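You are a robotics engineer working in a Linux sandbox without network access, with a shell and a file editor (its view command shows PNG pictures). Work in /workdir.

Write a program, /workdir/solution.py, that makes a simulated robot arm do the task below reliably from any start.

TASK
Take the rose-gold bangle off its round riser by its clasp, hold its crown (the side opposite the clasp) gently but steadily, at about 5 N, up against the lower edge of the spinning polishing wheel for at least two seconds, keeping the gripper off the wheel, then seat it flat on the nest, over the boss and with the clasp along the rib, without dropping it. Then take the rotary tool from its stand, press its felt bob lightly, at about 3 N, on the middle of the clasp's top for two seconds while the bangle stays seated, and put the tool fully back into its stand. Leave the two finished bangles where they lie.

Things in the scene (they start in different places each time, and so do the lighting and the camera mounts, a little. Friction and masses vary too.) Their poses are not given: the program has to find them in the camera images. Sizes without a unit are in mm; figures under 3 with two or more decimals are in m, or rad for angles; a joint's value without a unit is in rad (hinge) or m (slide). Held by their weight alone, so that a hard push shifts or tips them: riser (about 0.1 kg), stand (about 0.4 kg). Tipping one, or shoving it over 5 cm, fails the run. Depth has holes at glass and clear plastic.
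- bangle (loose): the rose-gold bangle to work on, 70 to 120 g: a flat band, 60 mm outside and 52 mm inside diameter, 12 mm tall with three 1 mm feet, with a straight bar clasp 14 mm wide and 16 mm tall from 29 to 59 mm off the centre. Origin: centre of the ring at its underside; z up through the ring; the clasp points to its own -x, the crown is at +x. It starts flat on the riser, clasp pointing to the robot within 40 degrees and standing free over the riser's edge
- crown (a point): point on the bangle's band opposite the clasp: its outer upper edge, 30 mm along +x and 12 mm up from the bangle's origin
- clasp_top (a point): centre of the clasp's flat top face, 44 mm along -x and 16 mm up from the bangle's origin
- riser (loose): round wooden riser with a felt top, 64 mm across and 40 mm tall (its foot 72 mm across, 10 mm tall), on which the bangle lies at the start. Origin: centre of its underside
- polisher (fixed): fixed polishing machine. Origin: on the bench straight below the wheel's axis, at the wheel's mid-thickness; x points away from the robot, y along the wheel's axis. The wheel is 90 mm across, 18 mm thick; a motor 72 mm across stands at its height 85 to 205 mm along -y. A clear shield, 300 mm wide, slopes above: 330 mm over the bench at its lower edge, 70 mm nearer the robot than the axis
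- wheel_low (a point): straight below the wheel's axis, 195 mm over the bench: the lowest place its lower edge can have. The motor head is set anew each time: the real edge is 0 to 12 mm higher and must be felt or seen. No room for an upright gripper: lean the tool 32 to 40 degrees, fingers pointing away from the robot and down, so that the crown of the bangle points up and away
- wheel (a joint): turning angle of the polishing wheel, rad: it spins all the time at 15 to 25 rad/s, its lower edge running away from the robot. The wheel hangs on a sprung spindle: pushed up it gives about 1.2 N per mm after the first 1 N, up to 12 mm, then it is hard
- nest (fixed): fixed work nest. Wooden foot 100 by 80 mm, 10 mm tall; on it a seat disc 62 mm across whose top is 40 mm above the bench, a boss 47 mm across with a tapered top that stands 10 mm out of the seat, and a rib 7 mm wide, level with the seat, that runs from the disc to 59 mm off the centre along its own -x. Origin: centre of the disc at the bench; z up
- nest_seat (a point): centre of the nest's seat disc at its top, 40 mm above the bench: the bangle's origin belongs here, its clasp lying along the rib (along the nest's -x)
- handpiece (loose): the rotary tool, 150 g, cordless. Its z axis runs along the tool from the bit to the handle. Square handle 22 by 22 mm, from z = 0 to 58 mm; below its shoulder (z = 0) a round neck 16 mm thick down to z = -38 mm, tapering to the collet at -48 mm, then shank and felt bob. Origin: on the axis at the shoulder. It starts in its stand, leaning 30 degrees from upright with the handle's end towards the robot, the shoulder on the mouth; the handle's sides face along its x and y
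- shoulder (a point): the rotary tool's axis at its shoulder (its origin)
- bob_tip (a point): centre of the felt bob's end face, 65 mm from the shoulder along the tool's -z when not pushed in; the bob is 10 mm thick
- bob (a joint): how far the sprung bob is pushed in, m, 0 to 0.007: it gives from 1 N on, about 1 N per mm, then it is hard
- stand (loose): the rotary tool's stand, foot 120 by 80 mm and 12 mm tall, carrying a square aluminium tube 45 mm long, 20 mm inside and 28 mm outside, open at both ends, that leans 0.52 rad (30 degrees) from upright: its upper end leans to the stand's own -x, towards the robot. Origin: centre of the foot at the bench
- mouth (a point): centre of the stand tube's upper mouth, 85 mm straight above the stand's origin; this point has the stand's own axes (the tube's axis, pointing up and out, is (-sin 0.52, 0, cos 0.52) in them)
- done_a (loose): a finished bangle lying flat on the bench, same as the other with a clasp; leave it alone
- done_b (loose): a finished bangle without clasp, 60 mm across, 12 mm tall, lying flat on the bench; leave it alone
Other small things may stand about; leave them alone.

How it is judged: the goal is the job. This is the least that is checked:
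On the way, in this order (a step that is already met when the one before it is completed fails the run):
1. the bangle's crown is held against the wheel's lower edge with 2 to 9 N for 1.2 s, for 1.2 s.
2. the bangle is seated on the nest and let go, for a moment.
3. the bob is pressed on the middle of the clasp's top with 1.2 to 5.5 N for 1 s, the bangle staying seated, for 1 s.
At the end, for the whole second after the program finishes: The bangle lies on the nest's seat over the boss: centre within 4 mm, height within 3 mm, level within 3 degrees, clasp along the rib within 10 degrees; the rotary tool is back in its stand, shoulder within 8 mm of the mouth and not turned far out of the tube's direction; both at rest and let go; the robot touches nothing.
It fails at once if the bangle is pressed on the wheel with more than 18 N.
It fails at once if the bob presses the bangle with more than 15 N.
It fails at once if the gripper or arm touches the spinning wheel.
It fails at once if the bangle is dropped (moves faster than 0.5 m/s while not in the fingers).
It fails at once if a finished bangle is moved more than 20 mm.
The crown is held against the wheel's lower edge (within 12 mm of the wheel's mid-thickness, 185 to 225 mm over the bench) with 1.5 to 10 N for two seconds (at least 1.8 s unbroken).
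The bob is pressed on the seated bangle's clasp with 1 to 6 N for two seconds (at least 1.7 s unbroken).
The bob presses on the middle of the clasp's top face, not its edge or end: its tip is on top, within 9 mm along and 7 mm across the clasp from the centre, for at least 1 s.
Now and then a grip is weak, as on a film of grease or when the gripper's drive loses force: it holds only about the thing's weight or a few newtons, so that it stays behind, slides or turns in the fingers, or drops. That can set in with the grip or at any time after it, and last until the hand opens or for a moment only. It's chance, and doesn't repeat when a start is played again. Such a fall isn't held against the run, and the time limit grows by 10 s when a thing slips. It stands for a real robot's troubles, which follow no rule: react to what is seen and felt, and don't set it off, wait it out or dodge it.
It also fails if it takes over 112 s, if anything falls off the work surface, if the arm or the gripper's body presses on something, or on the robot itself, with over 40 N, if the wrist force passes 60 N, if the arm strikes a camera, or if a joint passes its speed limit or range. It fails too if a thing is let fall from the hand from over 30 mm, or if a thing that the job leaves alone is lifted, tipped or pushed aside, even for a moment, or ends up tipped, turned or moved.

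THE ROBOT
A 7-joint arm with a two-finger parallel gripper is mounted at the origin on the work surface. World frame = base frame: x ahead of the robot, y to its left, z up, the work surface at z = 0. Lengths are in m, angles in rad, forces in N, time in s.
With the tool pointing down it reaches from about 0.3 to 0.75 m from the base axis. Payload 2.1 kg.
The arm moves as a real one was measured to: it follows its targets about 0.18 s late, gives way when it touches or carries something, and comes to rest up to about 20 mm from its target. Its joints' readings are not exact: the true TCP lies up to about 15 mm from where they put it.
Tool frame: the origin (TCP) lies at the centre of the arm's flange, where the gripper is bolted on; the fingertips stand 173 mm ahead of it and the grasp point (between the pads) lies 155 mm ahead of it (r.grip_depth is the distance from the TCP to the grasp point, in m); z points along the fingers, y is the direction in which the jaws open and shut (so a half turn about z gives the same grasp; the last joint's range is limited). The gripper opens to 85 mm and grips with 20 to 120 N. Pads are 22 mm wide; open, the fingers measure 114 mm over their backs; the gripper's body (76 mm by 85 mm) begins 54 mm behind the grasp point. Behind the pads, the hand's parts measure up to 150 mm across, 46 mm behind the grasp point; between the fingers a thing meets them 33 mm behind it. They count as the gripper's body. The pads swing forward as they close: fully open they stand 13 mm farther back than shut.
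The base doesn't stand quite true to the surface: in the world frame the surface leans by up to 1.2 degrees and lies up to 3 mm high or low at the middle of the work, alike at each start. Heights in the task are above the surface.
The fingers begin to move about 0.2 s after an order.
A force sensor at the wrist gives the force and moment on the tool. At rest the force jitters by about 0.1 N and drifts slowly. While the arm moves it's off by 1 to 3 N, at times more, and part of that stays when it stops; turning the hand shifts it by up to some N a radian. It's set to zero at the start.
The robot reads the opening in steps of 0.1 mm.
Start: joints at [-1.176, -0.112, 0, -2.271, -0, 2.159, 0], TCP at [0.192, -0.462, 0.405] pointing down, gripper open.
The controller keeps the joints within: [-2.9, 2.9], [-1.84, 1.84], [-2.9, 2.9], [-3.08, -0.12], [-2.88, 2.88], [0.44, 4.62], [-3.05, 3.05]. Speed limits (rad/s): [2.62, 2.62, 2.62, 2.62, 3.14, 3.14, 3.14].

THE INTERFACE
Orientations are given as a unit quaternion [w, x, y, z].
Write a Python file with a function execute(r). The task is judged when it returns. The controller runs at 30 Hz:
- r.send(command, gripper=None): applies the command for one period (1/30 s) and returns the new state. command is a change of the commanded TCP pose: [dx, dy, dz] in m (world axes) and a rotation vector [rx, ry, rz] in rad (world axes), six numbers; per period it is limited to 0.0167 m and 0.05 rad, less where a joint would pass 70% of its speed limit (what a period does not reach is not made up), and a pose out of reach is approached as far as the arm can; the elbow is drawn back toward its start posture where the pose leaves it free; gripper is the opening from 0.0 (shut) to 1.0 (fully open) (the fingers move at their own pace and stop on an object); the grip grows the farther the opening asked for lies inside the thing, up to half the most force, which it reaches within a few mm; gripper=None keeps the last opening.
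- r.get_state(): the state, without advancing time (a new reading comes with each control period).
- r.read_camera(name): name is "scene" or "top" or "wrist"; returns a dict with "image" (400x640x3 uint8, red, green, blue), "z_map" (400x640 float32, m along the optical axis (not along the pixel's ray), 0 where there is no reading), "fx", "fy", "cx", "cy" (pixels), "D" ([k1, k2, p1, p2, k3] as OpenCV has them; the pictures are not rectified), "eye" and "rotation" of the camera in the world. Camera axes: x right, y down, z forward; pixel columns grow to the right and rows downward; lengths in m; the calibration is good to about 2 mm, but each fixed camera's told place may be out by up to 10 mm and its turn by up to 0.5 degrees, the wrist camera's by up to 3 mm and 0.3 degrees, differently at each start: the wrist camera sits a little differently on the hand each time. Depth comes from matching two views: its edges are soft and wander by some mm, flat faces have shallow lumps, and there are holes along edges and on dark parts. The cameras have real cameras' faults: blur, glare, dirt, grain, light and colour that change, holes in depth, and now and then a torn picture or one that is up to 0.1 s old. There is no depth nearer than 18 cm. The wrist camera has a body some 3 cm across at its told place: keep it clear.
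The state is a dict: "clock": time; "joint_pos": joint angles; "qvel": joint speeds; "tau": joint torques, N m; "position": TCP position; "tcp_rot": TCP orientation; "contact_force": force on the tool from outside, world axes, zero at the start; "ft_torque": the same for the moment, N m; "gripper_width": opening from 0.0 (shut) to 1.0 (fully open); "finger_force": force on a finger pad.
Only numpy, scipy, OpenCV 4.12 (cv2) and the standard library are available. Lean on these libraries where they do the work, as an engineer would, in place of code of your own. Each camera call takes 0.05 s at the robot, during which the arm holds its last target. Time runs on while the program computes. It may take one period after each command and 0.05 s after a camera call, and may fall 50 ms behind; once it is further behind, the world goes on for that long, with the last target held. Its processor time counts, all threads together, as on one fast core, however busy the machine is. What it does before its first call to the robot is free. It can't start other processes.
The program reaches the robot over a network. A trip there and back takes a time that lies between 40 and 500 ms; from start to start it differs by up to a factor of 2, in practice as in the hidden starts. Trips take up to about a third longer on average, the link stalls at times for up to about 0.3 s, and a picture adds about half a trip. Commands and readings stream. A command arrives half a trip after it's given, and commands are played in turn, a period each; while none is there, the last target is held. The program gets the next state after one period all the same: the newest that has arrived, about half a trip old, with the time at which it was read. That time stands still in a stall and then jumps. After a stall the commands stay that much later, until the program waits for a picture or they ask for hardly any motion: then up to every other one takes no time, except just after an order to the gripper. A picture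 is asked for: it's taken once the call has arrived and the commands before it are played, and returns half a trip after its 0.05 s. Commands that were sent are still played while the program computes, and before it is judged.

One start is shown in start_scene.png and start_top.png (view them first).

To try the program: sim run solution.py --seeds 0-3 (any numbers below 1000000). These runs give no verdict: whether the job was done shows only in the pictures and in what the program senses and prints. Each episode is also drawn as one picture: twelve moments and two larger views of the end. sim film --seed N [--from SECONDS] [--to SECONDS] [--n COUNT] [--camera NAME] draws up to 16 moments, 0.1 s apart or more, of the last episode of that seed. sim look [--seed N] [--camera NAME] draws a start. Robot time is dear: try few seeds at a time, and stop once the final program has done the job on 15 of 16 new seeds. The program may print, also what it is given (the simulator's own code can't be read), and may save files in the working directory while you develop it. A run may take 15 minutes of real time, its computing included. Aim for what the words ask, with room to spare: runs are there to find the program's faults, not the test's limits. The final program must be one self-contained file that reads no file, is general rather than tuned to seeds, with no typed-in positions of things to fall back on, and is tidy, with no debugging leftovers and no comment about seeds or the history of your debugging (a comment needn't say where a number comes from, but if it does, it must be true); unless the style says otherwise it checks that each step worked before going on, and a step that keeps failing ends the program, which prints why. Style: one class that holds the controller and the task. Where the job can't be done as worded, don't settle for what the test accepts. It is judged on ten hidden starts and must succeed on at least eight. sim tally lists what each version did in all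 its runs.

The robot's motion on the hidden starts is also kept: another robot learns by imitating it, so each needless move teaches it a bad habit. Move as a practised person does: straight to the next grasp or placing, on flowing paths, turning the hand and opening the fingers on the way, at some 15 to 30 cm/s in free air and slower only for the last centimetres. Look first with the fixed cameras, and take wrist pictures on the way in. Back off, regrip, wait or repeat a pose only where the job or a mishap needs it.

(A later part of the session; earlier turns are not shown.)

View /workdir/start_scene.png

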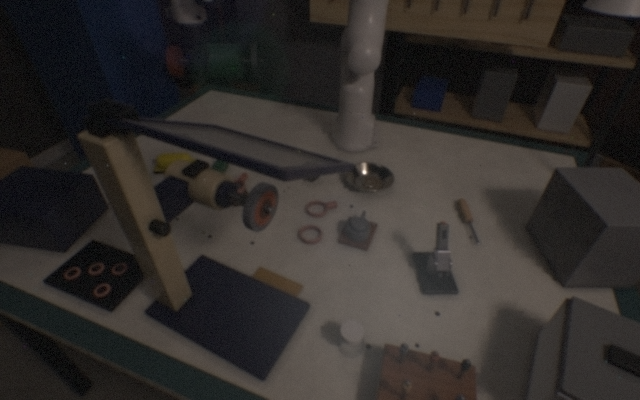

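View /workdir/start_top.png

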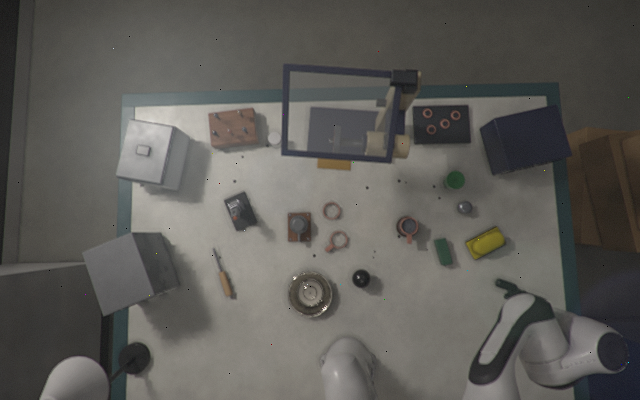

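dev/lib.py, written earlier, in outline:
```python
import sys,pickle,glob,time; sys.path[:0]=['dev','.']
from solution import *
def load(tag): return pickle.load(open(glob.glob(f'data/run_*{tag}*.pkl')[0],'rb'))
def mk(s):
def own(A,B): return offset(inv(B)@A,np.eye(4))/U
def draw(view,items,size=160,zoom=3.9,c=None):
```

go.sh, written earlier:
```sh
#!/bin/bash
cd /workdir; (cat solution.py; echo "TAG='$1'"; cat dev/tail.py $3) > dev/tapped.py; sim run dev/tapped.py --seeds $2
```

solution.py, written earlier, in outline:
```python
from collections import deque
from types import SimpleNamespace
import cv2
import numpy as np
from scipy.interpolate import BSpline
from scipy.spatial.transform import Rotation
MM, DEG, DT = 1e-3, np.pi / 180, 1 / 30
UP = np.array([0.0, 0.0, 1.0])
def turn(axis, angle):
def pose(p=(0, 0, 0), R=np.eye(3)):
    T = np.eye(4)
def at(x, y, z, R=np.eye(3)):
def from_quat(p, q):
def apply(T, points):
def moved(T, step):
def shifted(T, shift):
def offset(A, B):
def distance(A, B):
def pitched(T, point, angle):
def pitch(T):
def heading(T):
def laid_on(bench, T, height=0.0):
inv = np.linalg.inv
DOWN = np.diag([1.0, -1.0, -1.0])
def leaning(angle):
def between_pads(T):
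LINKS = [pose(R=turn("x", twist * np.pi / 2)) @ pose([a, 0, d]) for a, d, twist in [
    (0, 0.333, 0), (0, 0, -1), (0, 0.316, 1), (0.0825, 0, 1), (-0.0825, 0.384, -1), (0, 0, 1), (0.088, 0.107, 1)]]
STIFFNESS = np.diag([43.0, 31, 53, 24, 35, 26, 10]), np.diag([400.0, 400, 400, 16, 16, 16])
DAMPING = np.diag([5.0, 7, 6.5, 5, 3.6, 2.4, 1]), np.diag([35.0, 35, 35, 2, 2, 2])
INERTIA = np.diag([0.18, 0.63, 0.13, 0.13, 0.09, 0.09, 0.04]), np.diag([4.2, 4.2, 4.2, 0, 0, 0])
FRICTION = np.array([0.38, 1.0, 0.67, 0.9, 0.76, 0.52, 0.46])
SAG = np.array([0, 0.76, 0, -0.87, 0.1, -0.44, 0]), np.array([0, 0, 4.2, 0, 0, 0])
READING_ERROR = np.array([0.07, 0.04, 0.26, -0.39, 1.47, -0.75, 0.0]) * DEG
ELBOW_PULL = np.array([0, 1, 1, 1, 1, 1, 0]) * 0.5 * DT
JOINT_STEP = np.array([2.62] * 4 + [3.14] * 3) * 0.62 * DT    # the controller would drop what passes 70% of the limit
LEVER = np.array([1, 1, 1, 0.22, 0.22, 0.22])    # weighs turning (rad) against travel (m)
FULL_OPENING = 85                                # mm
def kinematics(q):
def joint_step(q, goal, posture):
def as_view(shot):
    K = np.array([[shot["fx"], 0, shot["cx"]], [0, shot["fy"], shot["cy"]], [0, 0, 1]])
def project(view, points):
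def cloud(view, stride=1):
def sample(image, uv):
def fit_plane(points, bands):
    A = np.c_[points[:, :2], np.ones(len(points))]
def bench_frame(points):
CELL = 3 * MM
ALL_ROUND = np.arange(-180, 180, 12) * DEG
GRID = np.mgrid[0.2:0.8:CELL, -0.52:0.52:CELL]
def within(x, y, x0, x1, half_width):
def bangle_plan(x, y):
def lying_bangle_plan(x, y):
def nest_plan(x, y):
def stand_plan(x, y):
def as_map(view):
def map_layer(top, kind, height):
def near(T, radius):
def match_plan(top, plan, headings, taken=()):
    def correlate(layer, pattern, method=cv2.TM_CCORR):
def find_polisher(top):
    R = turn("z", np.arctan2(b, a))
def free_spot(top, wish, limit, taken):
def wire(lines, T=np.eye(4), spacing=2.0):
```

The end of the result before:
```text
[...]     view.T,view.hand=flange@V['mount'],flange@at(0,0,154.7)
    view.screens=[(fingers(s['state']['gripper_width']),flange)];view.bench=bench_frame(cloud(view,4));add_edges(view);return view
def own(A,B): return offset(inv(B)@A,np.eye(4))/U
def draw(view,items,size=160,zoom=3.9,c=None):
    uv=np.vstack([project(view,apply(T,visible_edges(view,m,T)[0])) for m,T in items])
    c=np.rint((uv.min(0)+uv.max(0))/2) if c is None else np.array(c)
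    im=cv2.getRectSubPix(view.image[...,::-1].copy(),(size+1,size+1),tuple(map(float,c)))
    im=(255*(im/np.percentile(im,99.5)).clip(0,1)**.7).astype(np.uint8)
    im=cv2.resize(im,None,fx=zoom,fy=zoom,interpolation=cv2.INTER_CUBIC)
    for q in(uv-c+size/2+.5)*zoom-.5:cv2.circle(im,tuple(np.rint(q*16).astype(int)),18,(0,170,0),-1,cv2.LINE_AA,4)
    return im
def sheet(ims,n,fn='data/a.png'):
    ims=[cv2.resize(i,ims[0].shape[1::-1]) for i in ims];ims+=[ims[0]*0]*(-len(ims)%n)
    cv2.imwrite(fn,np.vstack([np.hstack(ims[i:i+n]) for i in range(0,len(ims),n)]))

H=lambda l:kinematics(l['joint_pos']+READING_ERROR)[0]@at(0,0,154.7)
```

```bash
cd /workdir && cat > dev/t24.py <<'E'
from lib import *
import solution as S
rng=np.random.default_rng(0); ims=[]
def job(V):
    j=S.BangleFinisher.__new__(S.BangleFinisher); j.hold=S.BANGLE_HOLD; j.held=V['held'].copy(); return j
def err(held):
    h=S.BANGLE_HOLD; w=h.grasp@held; p=apply(h.grasp,h.pivot); return np.r_[((apply(w,p)-p)/MM)[[0,2]],pitch(w)/DEG]
for f in sorted(glob.glob('data/run_[fh]_*.pkl')):
    d=pickle.load(open(f,'rb'))
    for s in d['shots']:
        if s['name']=='wrist' and s['where'][0]=='polish_crown':
            v=mk(s); j=job(s['vars']); ok=j.see_held(v); base=err(j.held)
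            q=fit_edges(v,BANGLE,v.screens[-1][1],[0]*6)[1]; n=len(visible_edges(mk(s),BANGLE,v.screens[-1][1])[0])
            ims.append(draw(mk(s),[(BANGLE,v.screens[-1][1])],150,2.6))
            out=[];im0=s['shot']['image'].copy()
            for k in range(8):
                s['shot']['image']=np.clip(cv2.GaussianBlur(im0.astype(np.float32),(0,0),rng.uniform(.3,1.3))+rng.normal(0,rng.uniform(1,4),im0.shape),0,255).astype(np.uint8)
                j=job(s['vars']); ok=j.see_held(mk(s)); out.append(err(j.held))
            out=np.array(out)
            print(f[-10:],'prior',err(s['vars']['held']),'seen',base,'q %.2f n %d'%(q,n),'noisy min',out.min(0),'max',out.max(0))
            break
sheet(ims,5)
E
python dev/t24.py
```

View /workdir/data/a.png

```text
f_1287.pkl prior [-0.4 -0.5  0.2] seen [-0.3 -0.5  1.1] q 0.73 n 75 noisy min [-0.5 -0.6  0.4] max [-0.3 -0.5  2. ]
f_1303.pkl prior [ 0.2 -0.2  0.1] seen [ 0.1 -0.3  1.2] q 0.69 n 72 noisy min [-2.  -0.4  0.1] max [ 0.3 19.  10.9]
f_1461.pkl prior [-0.4 -0.9  0. ] seen [-0.2 -0.9  1.2] q 0.77 n 75 noisy min [-0.2 -0.9  0.6] max [-0.1 -0.8  1.3]
f_1648.pkl prior [ 0.  -0.3  0.1] seen [ 0.  -0.4 -0.1] q 0.79 n 73 noisy min [-0.  -0.4 -0.2] max [ 0.  -0.4  0.6]
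f_1975.pkl prior [-0.1 -0.4  0. ] seen [-0.1 -0.5  1.4] q 0.77 n 75 noisy min [-0.5 -0.7 -1.5] max [-0.1 -0.5  2.3]
f_2365.pkl prior [-0.  -0.1  0.1] seen [-0.1 -0.1  1.4] q 0.83 n 75 noisy min [-0.1 -0.1  1.3] max [-0.  -0.1  2. ]
f_5115.pkl prior [-0.  -0.2  0. ] seen [ 0.3 -0.   0.7] q 0.85 n 74 noisy min [ 0.3 -0.1 -0.4] max [0.5 0.1 1.1]
f_5298.pkl prior [-0.4 -0.8  0. ] seen [-0.  -0.6  0.4] q 0.72 n 74 noisy min [-0.1 -0.6 -0.6] max [ 0.1 -0.5  1.1]
f_5895.pkl prior [-0.4 -0.3  0. ] seen [-0.2 -0.3  1. ] q 0.76 n 74 noisy min [-0.3 -0.3  0.1] max [-0.1 -0.3  1.4]
f_7502.pkl prior [-0.3 -0.   0. ] seen [-0.5 -0.2  2.6] q 0.64 n 75 noisy min [-0.5 -0.1  0.6] max [-0.2  0.1  2.2]
f_9122.pkl prior [0.4 0.1 0. ] seen [ 0.1 -0.1  1. ] q 0.84 n 74 noisy min [ 0.1 -0.  -0.2] max [0.2 0.  0.7]
f_9710.pkl prior [-0.2 -0.3  0.1] seen [ 0.  -0.2  0.6] q 0.77 n 79 noisy min [ 0.  -0.2  0.3] max [ 0.1 -0.2  0.8]
h_2059.pkl prior [-0.2 -1.1  0.1] seen [-0.3 -1.1  1.6] q 0.77 n 77 noisy min [-0.4 -1.1  0.2] max [-0.3 -1.1  1.4]
h_9112.pkl prior [-0.  -0.1  0. ] seen [ 0.2 -0.   0.6] q 0.84 n 75 noisy min [ 0.1 -0.1  0.3] max [0.3 0.1 1.6]
```

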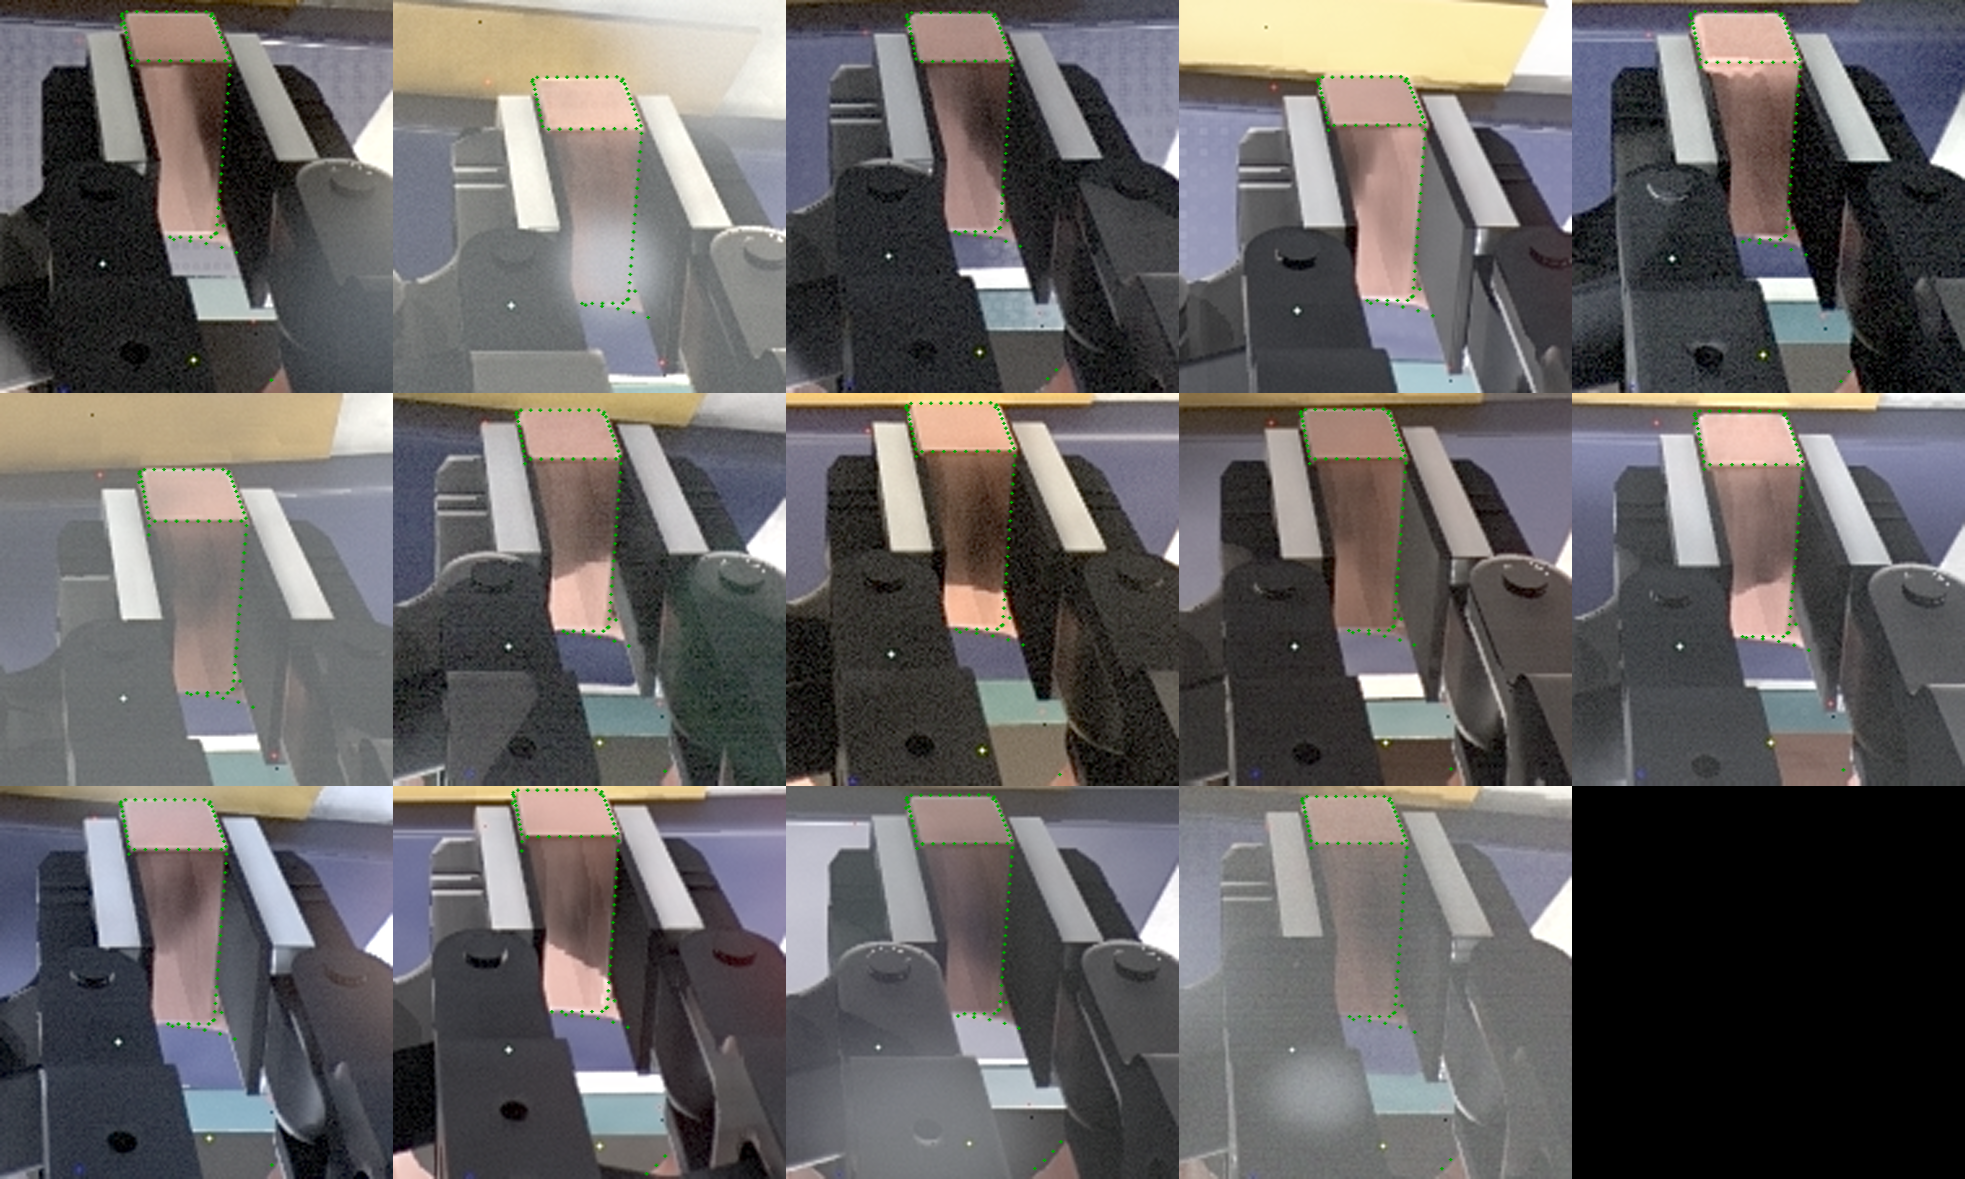

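```bash
cd /workdir && sim film --seed 27 --from 4 --to 9.7 --n 16 --camera wrist;sim film --seed 28 --from 4 --to 10 --n 16 --camera wrist; python - <<'E'
import cv2,numpy as np
def crop(f,ks):
    im=cv2.imread(f); o=[]
    for k in ks:
        r,c=divmod(k,4); t=im[r*225:(r+1)*225,c*300:(c+1)*300][120:225,140:240]
        t=(255*(t/np.percentile(t,99.5)).clip(0,1)**.6).astype(np.uint8)
        o.append(cv2.resize(t,None,fx=3,fy=3,interpolation=cv2.INTER_CUBIC))
    return np.hstack(o)
cv2.imwrite('data/a.png',np.vstack([crop('pics/part_8_27.png',[2,3,4,5,6,9]),crop('pics/part_10_27.png',[3,5,6,8,10,14]),crop('pics/part_9_28.png',[3,4,5,6,7,10]),crop('pics/part_11_28.png',[5,6,7,9,11,14])]))
E
```

View /workdir/data/a.png

```text
picture: /workdir/pics/part_10_27.png
picture: /workdir/pics/part_11_28.png
```

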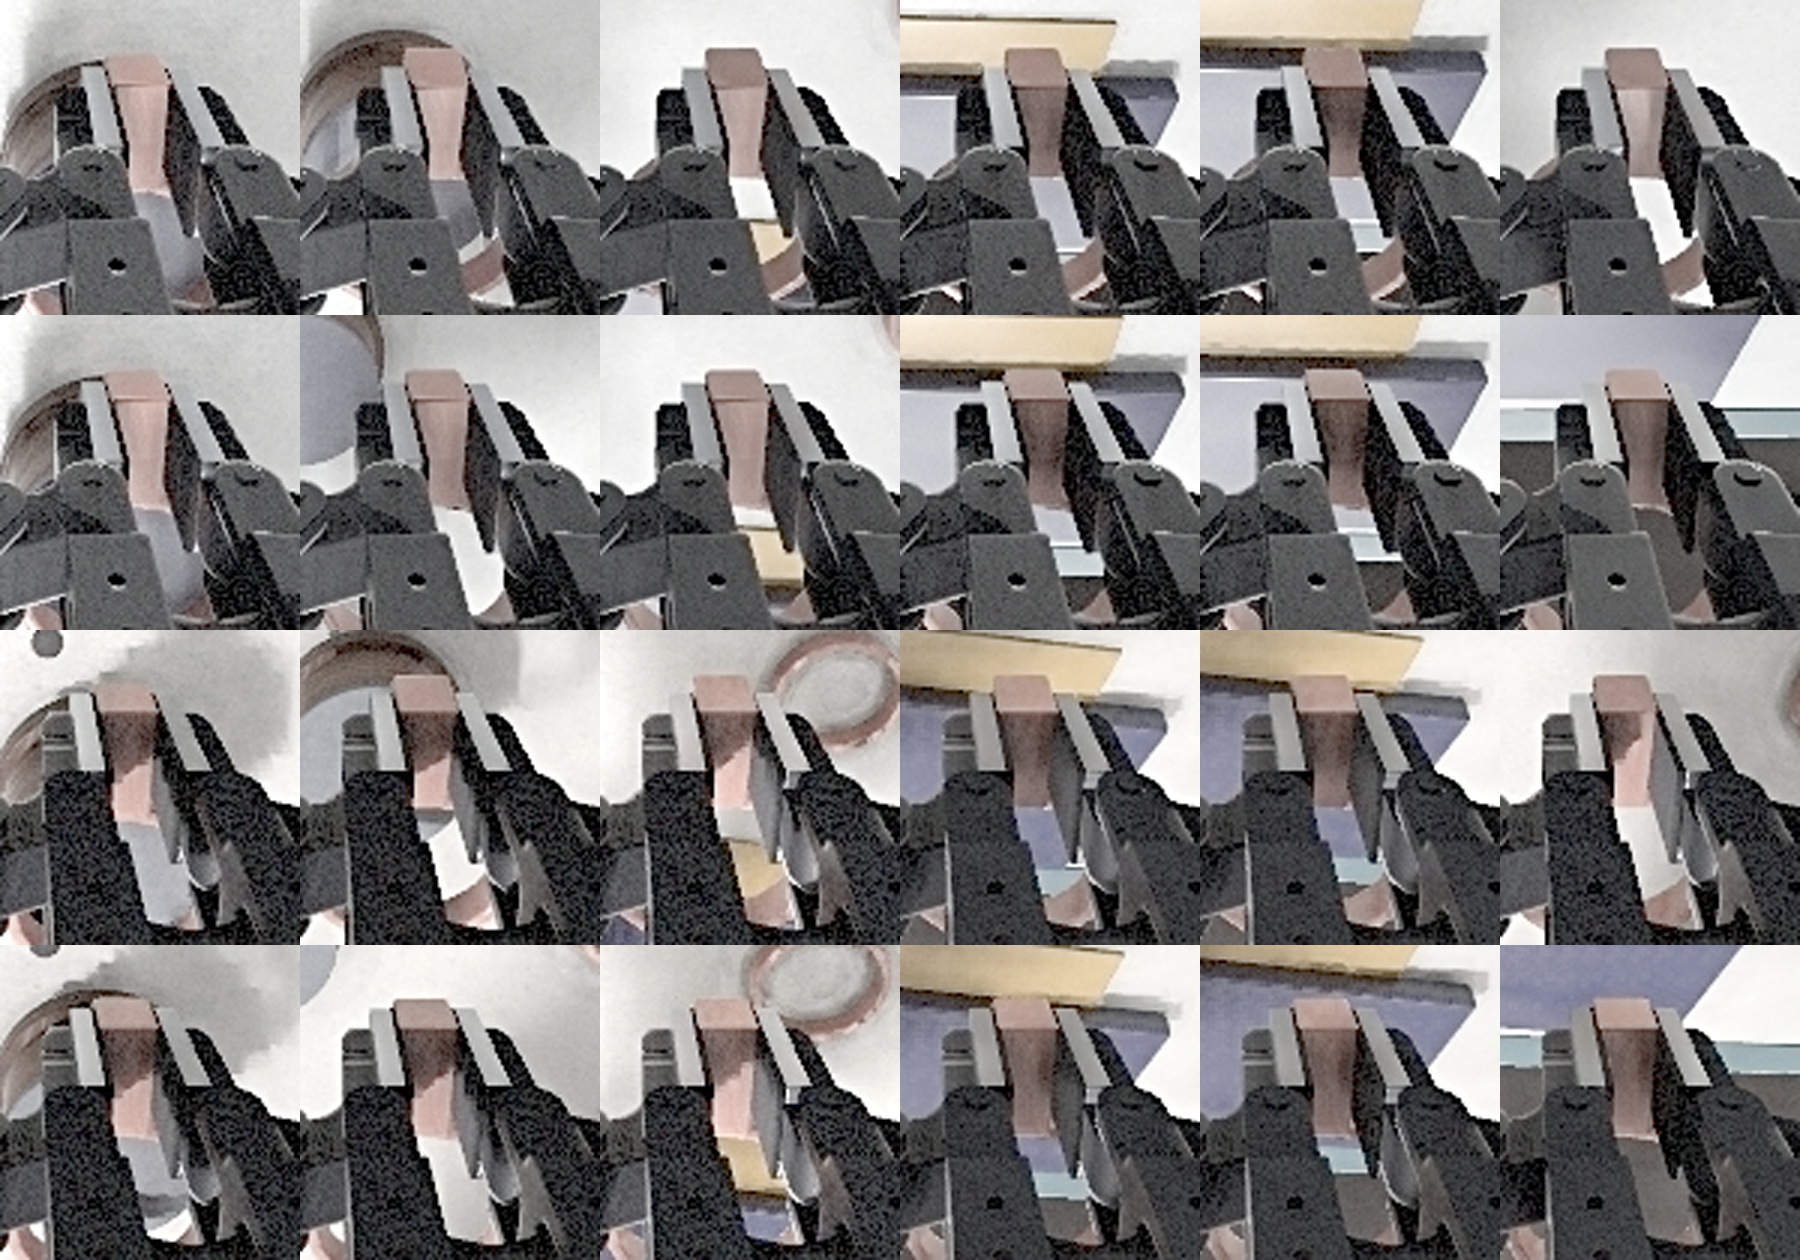

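```bash
cd /workdir && sim run solution.py --seeds 31-34
```

```text
seed 31: ran (51.02 s, 2.08 s of it while the program computed)
  peaks (forces smoothed over 0.04 s; joint_speed as a share of its limit): {'wrist_N': 9.08, 'joint_speed': 0.39}
  printed:
    14.1 s: held 5.0 N with the bangle
    30.4 s: held 3.2 N with the tool
    38.0 s: the wrist camera does not make out the tool in its stand
    40.3 s: the wrist camera does not make out the tool in its stand
    42.7 s: the wrist camera does not make out the tool in its stand
    45.0 s: the wrist camera does not make out the tool in its stand
    47.2 s: the wrist camera does not make out the tool in its stand
    49.3 s: the wrist camera does not make out the tool in its stand
    Stopped: too many mishaps, the last: the wrist camera does not make out the tool in its stand
seed 32: ran (36.72 s, 0.46 s of it while the program computed)
  peaks (forces smoothed over 0.04 s; joint_speed as a share of its limit): {'wrist_N': 5.9, 'joint_speed': 0.53}
  printed:
    13.8 s: held 5.0 N with the bangle
    29.2 s: held 3.1 N with the tool
    35.3 s: done
seed 33: ran (34.6 s, 0.65 s of it while the program computed)
  peaks (forces smoothed over 0.04 s; joint_speed as a share of its limit): {'wrist_N': 6.26, 'joint_speed': 0.42}
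  printed:
    12.5 s: held 4.9 N with the bangle
    27.2 s: held 2.9 N with the tool
    33.2 s: done
seed 34: ran (35.64 s, 0.78 s of it while the program computed)
  peaks (forces smoothed over 0.04 s; joint_speed as a share of its limit): {'wrist_N': 5.78, 'joint_speed': 0.52}
  printed:
    13.5 s: held 4.9 N with the bangle
    28.5 s: held 3.0 N with the tool
    34.2 s: done
seed 31 drawn, picture: /workdir/pics/film_55_31.png
seed 32 drawn, picture: /workdir/pics/film_55_32.png
seed 33 drawn, picture: /workdir/pics/film_55_33.png
seed 34 drawn, picture: /workdir/pics/film_55_34.png
4 run
```

View /workdir/pics/film_55_31.png

```bash
cd /workdir && sim film --seed 31 --from 30.5 --to 37 --n 16 --camera wrist
```

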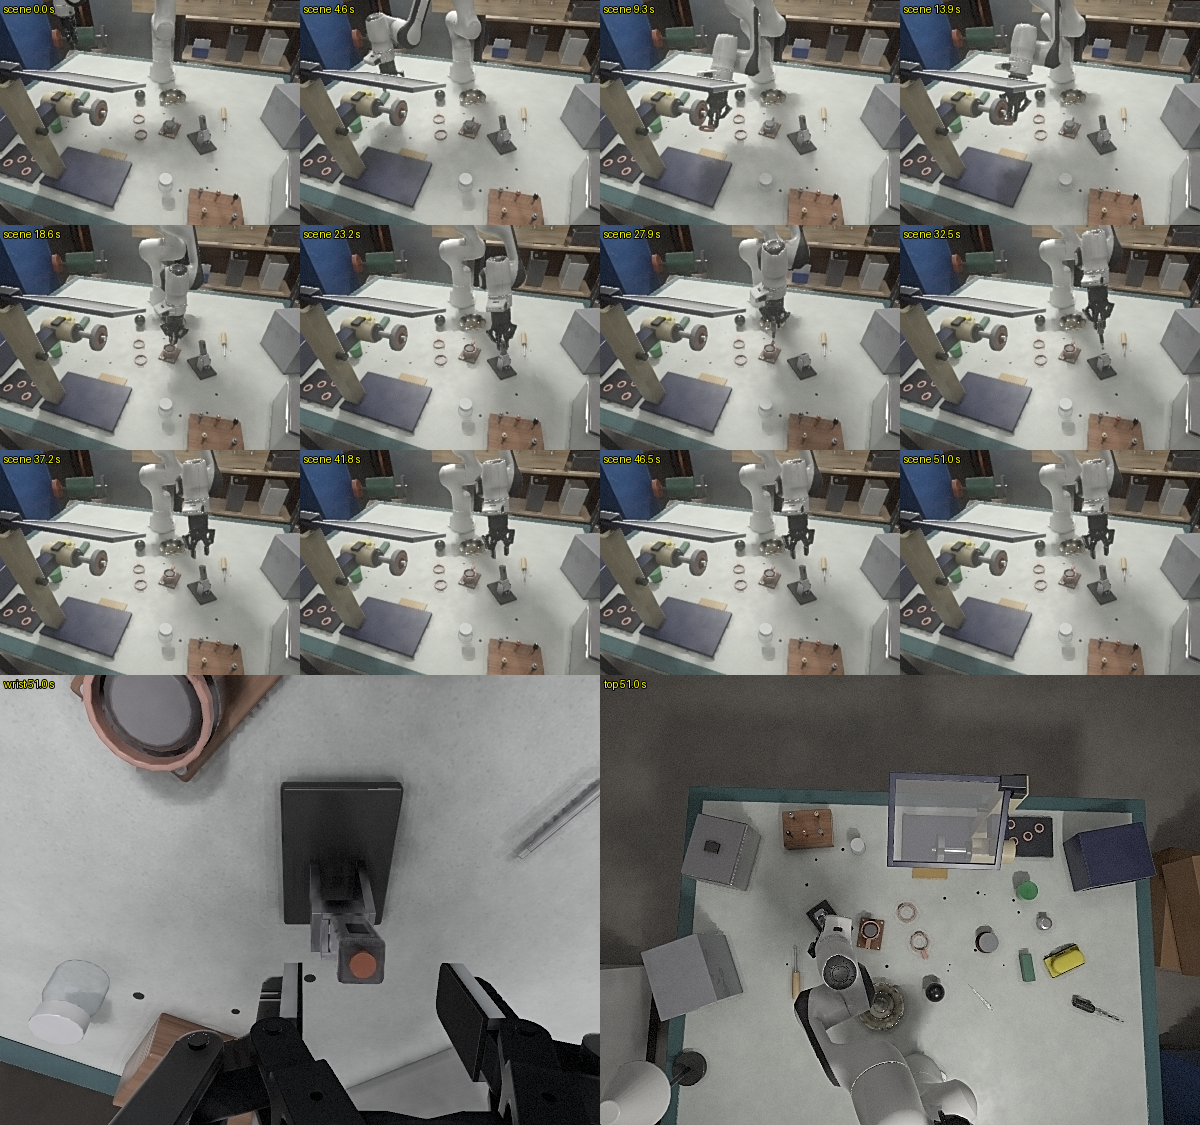

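```text
picture: /workdir/pics/part_12_31.png
```

View /workdir/pics/part_12_31.png

```bash
cd /workdir && cat > dev/stop2.py <<'E'
_rec=BangleFinisher.recover
def _r(self):
    if self.buffed: raise Failure('enough')
    _rec(self)
BangleFinisher.recover=_r
E
dev/go.sh i 31-31 dev/stop2.py 2>&1 | grep -v '^      \(File\|  \)'
```

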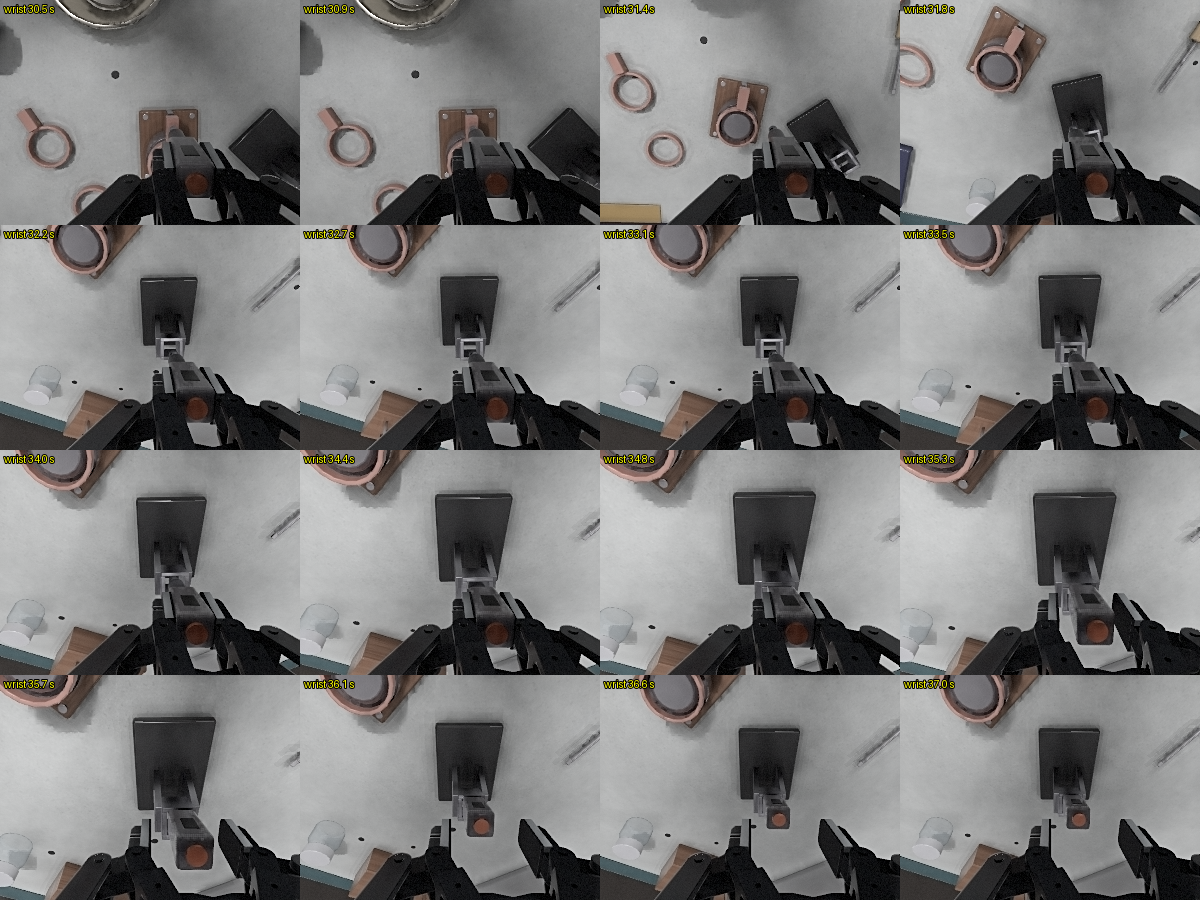

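```text
seed 31: ran (56.58 s, 1.42 s of it while the program computed)
  peaks (forces smoothed over 0.04 s; joint_speed as a share of its limit): {'wrist_N': 7.83, 'joint_speed': 0.44}
  printed:
       bangle 0.88 [-11.7   1.5  -0.   -0.    0.   -7.5]
       held bangle 0.76 [ -4.1   0.  -10.4   0.   11.8   0. ]
       polisher 0.86 [ 1.9  5.  -0.  -0.  -0.  -0.7]
    8.2 s: the bangle has moved in the fingers
       held bangle 0.78 [ -4.3   0.  -10.9   0.   12.3   0. ]
       bangle 0.90 [ 0.4  0.9 -0.  -0.   0.  -0. ]
    18.5 s: the grip on the bangle went weak
       bangle 0.89 [ 2.3  0.4 -0.  -0.   0.  -0. ]
       held bangle 0.78 [ 0.3  0.  -1.1  0.   0.1  0. ]
       polisher 0.85 [ 0.1  0.  -0.  -0.   0.  -0. ]
    29.6 s: held 4.8 N with the bangle
       held bangle 0.76 [ 0.5  0.  -0.5  0.  -0.7  0. ]
       nest 0.78 [-2.8  2.9 -0.  -0.  -0.   0.7]
       tool in its stand 0.68 [ 0.4  4.9 -0.   0.  -0.   5.7]
       held tool 0.68 [-0.6  0.2 -0.1  0.1  1.   0.5]
       seated bangle 0.88 [ 1.5  0.6  0.   0.   0.  -1.3]
    47.0 s: held 3.1 N with the tool
       held tool 0.70 [-0.5  0.4 -0.1  0.   0.9  0.7]
       stand 0.86 [-1.   0.1 -0.1  0.   0.   0.1]
       tool in its stand 0.58 [ 0.8  0.8 -0.   0.   0.  -1. ]
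       tool in its stand 0.51 [ 0.9  0.9 -0.   0.   0.  -0.9]
       tool in its stand 0.53 [ 0.9  0.9 -0.  -0.   0.  -0.9]
    54.8 s: the wrist camera does not make out the tool in its stand
    Traceback (most recent call last):
    program.Failure: enough
    log i_3061
seed 31 drawn, picture: /workdir/pics/film_56_31.png
1 run
```

```bash
cd /workdir && cat > dev/t25.py <<'E'
from lib import *
d=load('i_3061');L=d['log']
for l in L:
    if 4.8<l['clock']<7 and L.index(l)%2==0 if False else 4.9<l['clock']<7.0: print('%.2f'%l['clock'],l['where'][-1],'ff %.1f w %.1f z %.1f tz %.1f'%(l['finger_force'],l['gripper_width']*85,H(l)[2,3]*1e3,l['target'][2,3]*1e3),np.array(l['contact_force']))
ims=[]
for f in sorted(glob.glob('data/run_[fi]_*.pkl')):
    d=pickle.load(open(f,'rb'));o=[]
    for s in d['shots']:
        if s['name']=='wrist' and 'see_tool_in_stand' in s['where']:
            v=mk(s);g=laid_on(v.bench,s['vars']['stand'])
            T,q=fit_edges(v,FULL_STAND,search_edges(v,FULL_STAND,g,[18,18,0,0,0,12],[1.5,3]),[3,3,.1,0,0,3])
            v.screens+= [([p for p in handle(RESTING)],T)]
            T2,q2=fit_edges(v,STAND,T,[3,3,.1,0,0,3]); v.screens.pop()
            Tt,q3=fit_edges(v,HANDLE,search_edges(v,HANDLE,T2@RESTING,[3,4,0,4,2,6],[1,2]),[1.5,1.5,.5,2,2,3])
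            o.append('%.2f|%.2f %.2f %s'%(q,q2,q3,own(Tt,T2@RESTING)))
            if '_i_' in f or len(ims)<4: ims.append(draw(v,[(FULL_STAND,T)],230,2)); ims.append(draw(v,[(HANDLE,Tt),(STAND,T2)],230,2))
    print(f[-10:]); print('   '+'\n   '.join(o))
sheet(ims,4)
E
python dev/t25.py
```

View /workdir/data/a.png

```text
4.92 send ff 0.0 w 40.0 z 87.6 tz 59.9 [-4.1  1.3 -0.1]
4.95 send ff 0.0 w 40.0 z 83.9 tz 59.7 [-3.5  1.5 -0.8]
4.98 send ff 0.0 w 40.0 z 80.6 tz 59.7 [-3.1  0.7 -0.9]
4.99 send ff 0.0 w 40.0 z 79.8 tz 59.7 [-3.4  1.2 -1.4]
5.03 send ff 0.0 w 40.0 z 77.0 tz 59.7 [-3.7  0.5 -1.1]
5.06 send ff 0.0 w 40.0 z 74.4 tz 59.7 [-3.1  0.5 -1. ]
5.09 send ff 0.0 w 40.0 z 72.0 tz 59.7 [-3.6  0.2 -1.4]
5.14 send ff 0.0 w 40.0 z 68.5 tz 59.7 [-3.  -0.3 -0.9]
5.17 send ff 0.0 w 40.0 z 66.3 tz 59.7 [-2.8 -0.9 -1.3]
5.22 send ff 0.0 w 40.0 z 63.7 tz 59.7 [-3.3 -1.  -1.3]
5.25 send ff 0.0 w 40.0 z 62.1 tz 59.7 [-3.7 -1.3 -1.1]
5.28 send ff 0.0 w 40.0 z 60.9 tz 59.7 [-3.7 -0.7 -0.7]
5.32 send ff 0.0 w 40.0 z 60.1 tz 59.7 [-3.5 -0.8 -0.4]
5.35 send ff 0.0 w 40.0 z 59.7 tz 59.7 [-3.3 -0.7 -0.4]
5.38 send ff 0.0 w 40.0 z 59.6 tz 59.7 [-3.3 -0.4 -0.1]
5.42 send ff 0.0 w 40.0 z 59.6 tz 59.7 [-3.1 -0.6  0.2]
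5.45 send ff 0.0 w 40.0 z 59.6 tz 59.7 [-3.3 -0.4 -0.1]
5.48 send ff 0.0 w 39.4 z 59.6 tz 59.7 [-3.  -0.5  0.3]
5.52 send ff 0.0 w 35.3 z 59.6 tz 59.7 [-3.2 -0.4 -0.2]
5.53 send ff 0.0 w 32.9 z 59.6 tz 59.7 [-3.2 -0.2 -0.2]
5.55 send ff 0.0 w 30.5 z 59.6 tz 59.7 [-3.1 -0.2  0. ]
5.58 send ff 0.0 w 25.6 z 59.6 tz 59.7 [-3.4 -0.4  0. ]
5.62 send ff 0.0 w 20.5 z 59.6 tz 59.7 [-3.3 -0.2  0.1]
5.67 send ff 55.6 w 12.3 z 59.6 tz 59.7 [-3.7  1.   2.7]
5.71 send ff 60.6 w 12.3 z 59.6 tz 60.4 [-3.2 -0.3  1.6]
5.74 send ff 60.6 w 12.3 z 59.7 tz 62.0 [-3.5 -0.2  1.5]
5.78 send ff 60.6 w 12.3 z 59.7 tz 64.3 [-3.4 -0.2  1.6]
5.81 send ff 60.6 w 12.3 z 59.7 tz 67.4 [-3.5 -0.2  1.6]
5.84 send ff 60.6 w 12.3 z 59.7 tz 71.3 [-3.5 -0.3  1.6]
5.86 send ff 60.6 w 12.3 z 59.6 tz 75.8 [-3.5 -0.2  1.6]
5.87 send ff 60.6 w 12.3 z 59.6 tz 81.0 [-3.5 -0.2  1.6]
5.90 send ff 60.6 w 12.3 z 59.6 tz 86.7 [-3.6 -0.2  1.8]
5.93 send ff 60.6 w 12.3 z 59.6 tz 92.6 [-3.7 -0.1  1.7]
6.02 send ff 60.6 w 12.3 z 59.6 tz 98.6 [-3.5 -0.1  1.9]
6.05 send ff 60.6 w 12.3 z 59.6 tz 104.3 [-3.5 -0.1  2. ]
6.08 send ff 60.6 w 12.3 z 59.6 tz 109.5 [-3.6 -0.1  2. ]
6.12 send ff 60.6 w 12.3 z 59.6 tz 113.7 [-3.6 -0.1  1.8]
6.15 send ff 60.6 w 12.3 z 59.8 tz 117.2 [-3.6  0.1  0.1]
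6.18 send ff 60.4 w 12.3 z 60.3 tz 120.1 [-3.3 -0.5 -2.6]
6.22 send ff 60.4 w 12.3 z 61.3 tz 122.4 [-2.5 -0.9 -1.9]
6.25 send ff 60.4 w 12.3 z 63.0 tz 124.3 [-2.1 -0.8 -2.8]
6.28 send ff 60.4 w 12.3 z 65.5 tz 125.9 [-2.3 -1.2 -3.2]
6.31 send ff 60.4 w 12.3 z 67.8 tz 127.0 [-2.9 -1.3 -2.9]
6.34 send ff 60.4 w 12.3 z 71.7 tz 127.9 [-3.2 -1.3 -2.6]
6.38 send ff 60.4 w 12.3 z 76.3 tz 128.6 [-2.5 -0.8 -2.4]
6.41 send ff 60.4 w 12.3 z 81.6 tz 129.0 [-2.5  0.1 -2.6]
6.44 send ff 60.4 w 12.3 z 87.4 tz 129.2 [-4.3 -0.1 -1.6]
6.47 send ff 60.4 w 12.3 z 93.6 tz 129.3 [-4.1  0.2 -1.6]
6.52 send ff 60.2 w 12.3 z 101.3 tz 129.2 [-5.1 -0.9 -2.1]
6.55 send ff 59.5 w 12.3 z 107.1 tz 129.2 [-4.6  0.2 -1.3]
6.58 send ff 28.3 w 13.3 z 112.3 tz 129.1 [-6.  -0.8 -0.3]
6.62 send ff 10.0 w 13.7 z 116.9 tz 129.0 [-6.1 -0.6  2. ]
6.62 send ff 10.0 w 13.7 z 116.9 tz 128.9 [-6.1 -0.6  2. ]
6.65 send ff 64.8 w 12.0 z 120.6 tz 128.8 [-5.  -0.7 -0.2]
6.68 send ff 64.8 w 12.0 z 123.5 tz 128.6 [-4.   0.7 -1.7]
6.72 send ff 64.8 w 12.0 z 125.9 tz 128.4 [-3.5  0.6 -1. ]
6.76 send ff 64.8 w 12.0 z 128.0 tz 128.3 [-4.   1.3 -1.3]
6.79 send ff 64.8 w 12.0 z 129.3 tz 128.0 [-3.9 -0.4 -1.7]
6.83 send ff 64.8 w 12.0 z 130.1 tz 127.8 [-2.1 -1.1 -2.2]
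6.86 send ff 64.8 w 12.0 z 130.5 tz 127.5 [-2.9 -0.  -1.3]
6.89 send ff 64.8 w 12.0 z 130.7 tz 127.3 [-3.  -0.1 -1.1]
6.92 send ff 64.8 w 12.0 z 130.7 tz 126.9 [-3.8 -1.3 -2.7]
6.95 send ff 64.8 w 12.0 z 130.7 tz 126.6 [-4.5 -1.4 -2.1]
6.98 send ff 64.8 w 12.0 z 130.7 tz 126.3 [-4.7  0.3 -1.7]
f_1287.pkl
   0.80|0.90 0.70 [-1.   0.7 -0.   0.5  0.9  1.1]
   0.88|0.94 0.87 [ 0.6 -0.3 -0.2 -0.2 -0.6  0.1]
f_1303.pkl
   0.82|0.85 0.80 [ 0.6  0.  -0.2 -0.4  0.2  0.5]
   0.79|0.97 0.80 [ 0.4  1.2 -0.2  2.   0.3  2.8]
f_1461.pkl
   0.87|0.89 0.91 [-0.1  0.3 -0.1  0.1 -0.1  0.5]
   0.90|0.91 0.90 [-0.3 -0.3 -0.2  0.2  0.1 -0.1]
f_1648.pkl
   0.82|0.90 0.75 [ 3.7  2.2  0.1  1.8 -3.9  0.9]
   0.76|0.95 0.82 [ 0.5 -0.8 -0.1  0.  -0.7 -0.7]
f_1975.pkl
   0.85|0.85 0.85 [-0.1 -0.2  0.2 -0.3  0.5 -0.1]
   0.83|0.94 0.89 [ 0.1 -0.7  0.  -0.1  0.3  1.3]
f_2365.pkl
   0.87|0.93 0.82 [ 0.8  0.4 -0.3  0.1  0.1  1.4]
   0.80|0.88 0.74 [ 1.   0.4 -0.1  1.4 -0.4  0.9]
f_5115.pkl
   0.85|0.89 0.84 [-0.   0.8 -0.1  0.8  0.1  1. ]
   0.85|0.91 0.87 [ 1.  -0.3 -0.1  0.1 -1.4 -0. ]
   0.81|0.91 0.83 [ 0.  -1.  -0.2 -0.2 -0.2  0. ]
f_5298.pkl
   0.89|0.95 0.87 [ 0.5  0.8 -0.2  0.5 -0.2  1.3]
   0.87|0.89 0.92 [ 0.1 -0.3 -0.2  0.1  0.1 -0.2]
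f_5895.pkl
   0.79|0.85 0.83 [-0.1  1.7 -0.1  1.5  0.1  1.6]
   0.75|0.81 0.79 [ 4.3  0.7  0.1  1.4 -4.2 -0.3]
f_7502.pkl
   0.87|0.90 0.83 [ 0.3  0.8 -0.1  0.4 -0.1  1.1]
   0.79|0.77 0.84 [-0.3  1.  -0.1  0.2  0.5  1.1]
f_9122.pkl
   0.81|0.80 0.78 [ 1.5  1.7 -0.   1.5 -1.1  2.5]
   0.68|0.77 0.77 [ 0.5 -0.4 -0.   1.3  0.6  1.8]
   0.72|0.77 0.73 [ 0.6  0.8 -0.1  1.5  0.5  0.9]
f_9710.pkl
   0.87|0.88 0.88 [-0.5 -0.1 -0.1 -0.2  1.   1.3]
   0.73|0.85 0.88 [ 1.5 -0.8 -0.   1.1 -1.3 -0.3]
i_3061.pkl
   0.68|0.91 0.59 [-0.   0.7 -0.   0.6  0.1 -1.7]
   0.58|0.90 0.53 [ 2.6  4.4  0.   2.4 -2.4  5.1]
   0.51|0.91 0.50 [ 3.   4.3  0.   2.3 -2.6  5.1]
   0.53|0.91 0.47 [ 2.2  4.3 -0.   2.3 -1.9  5.5]
```

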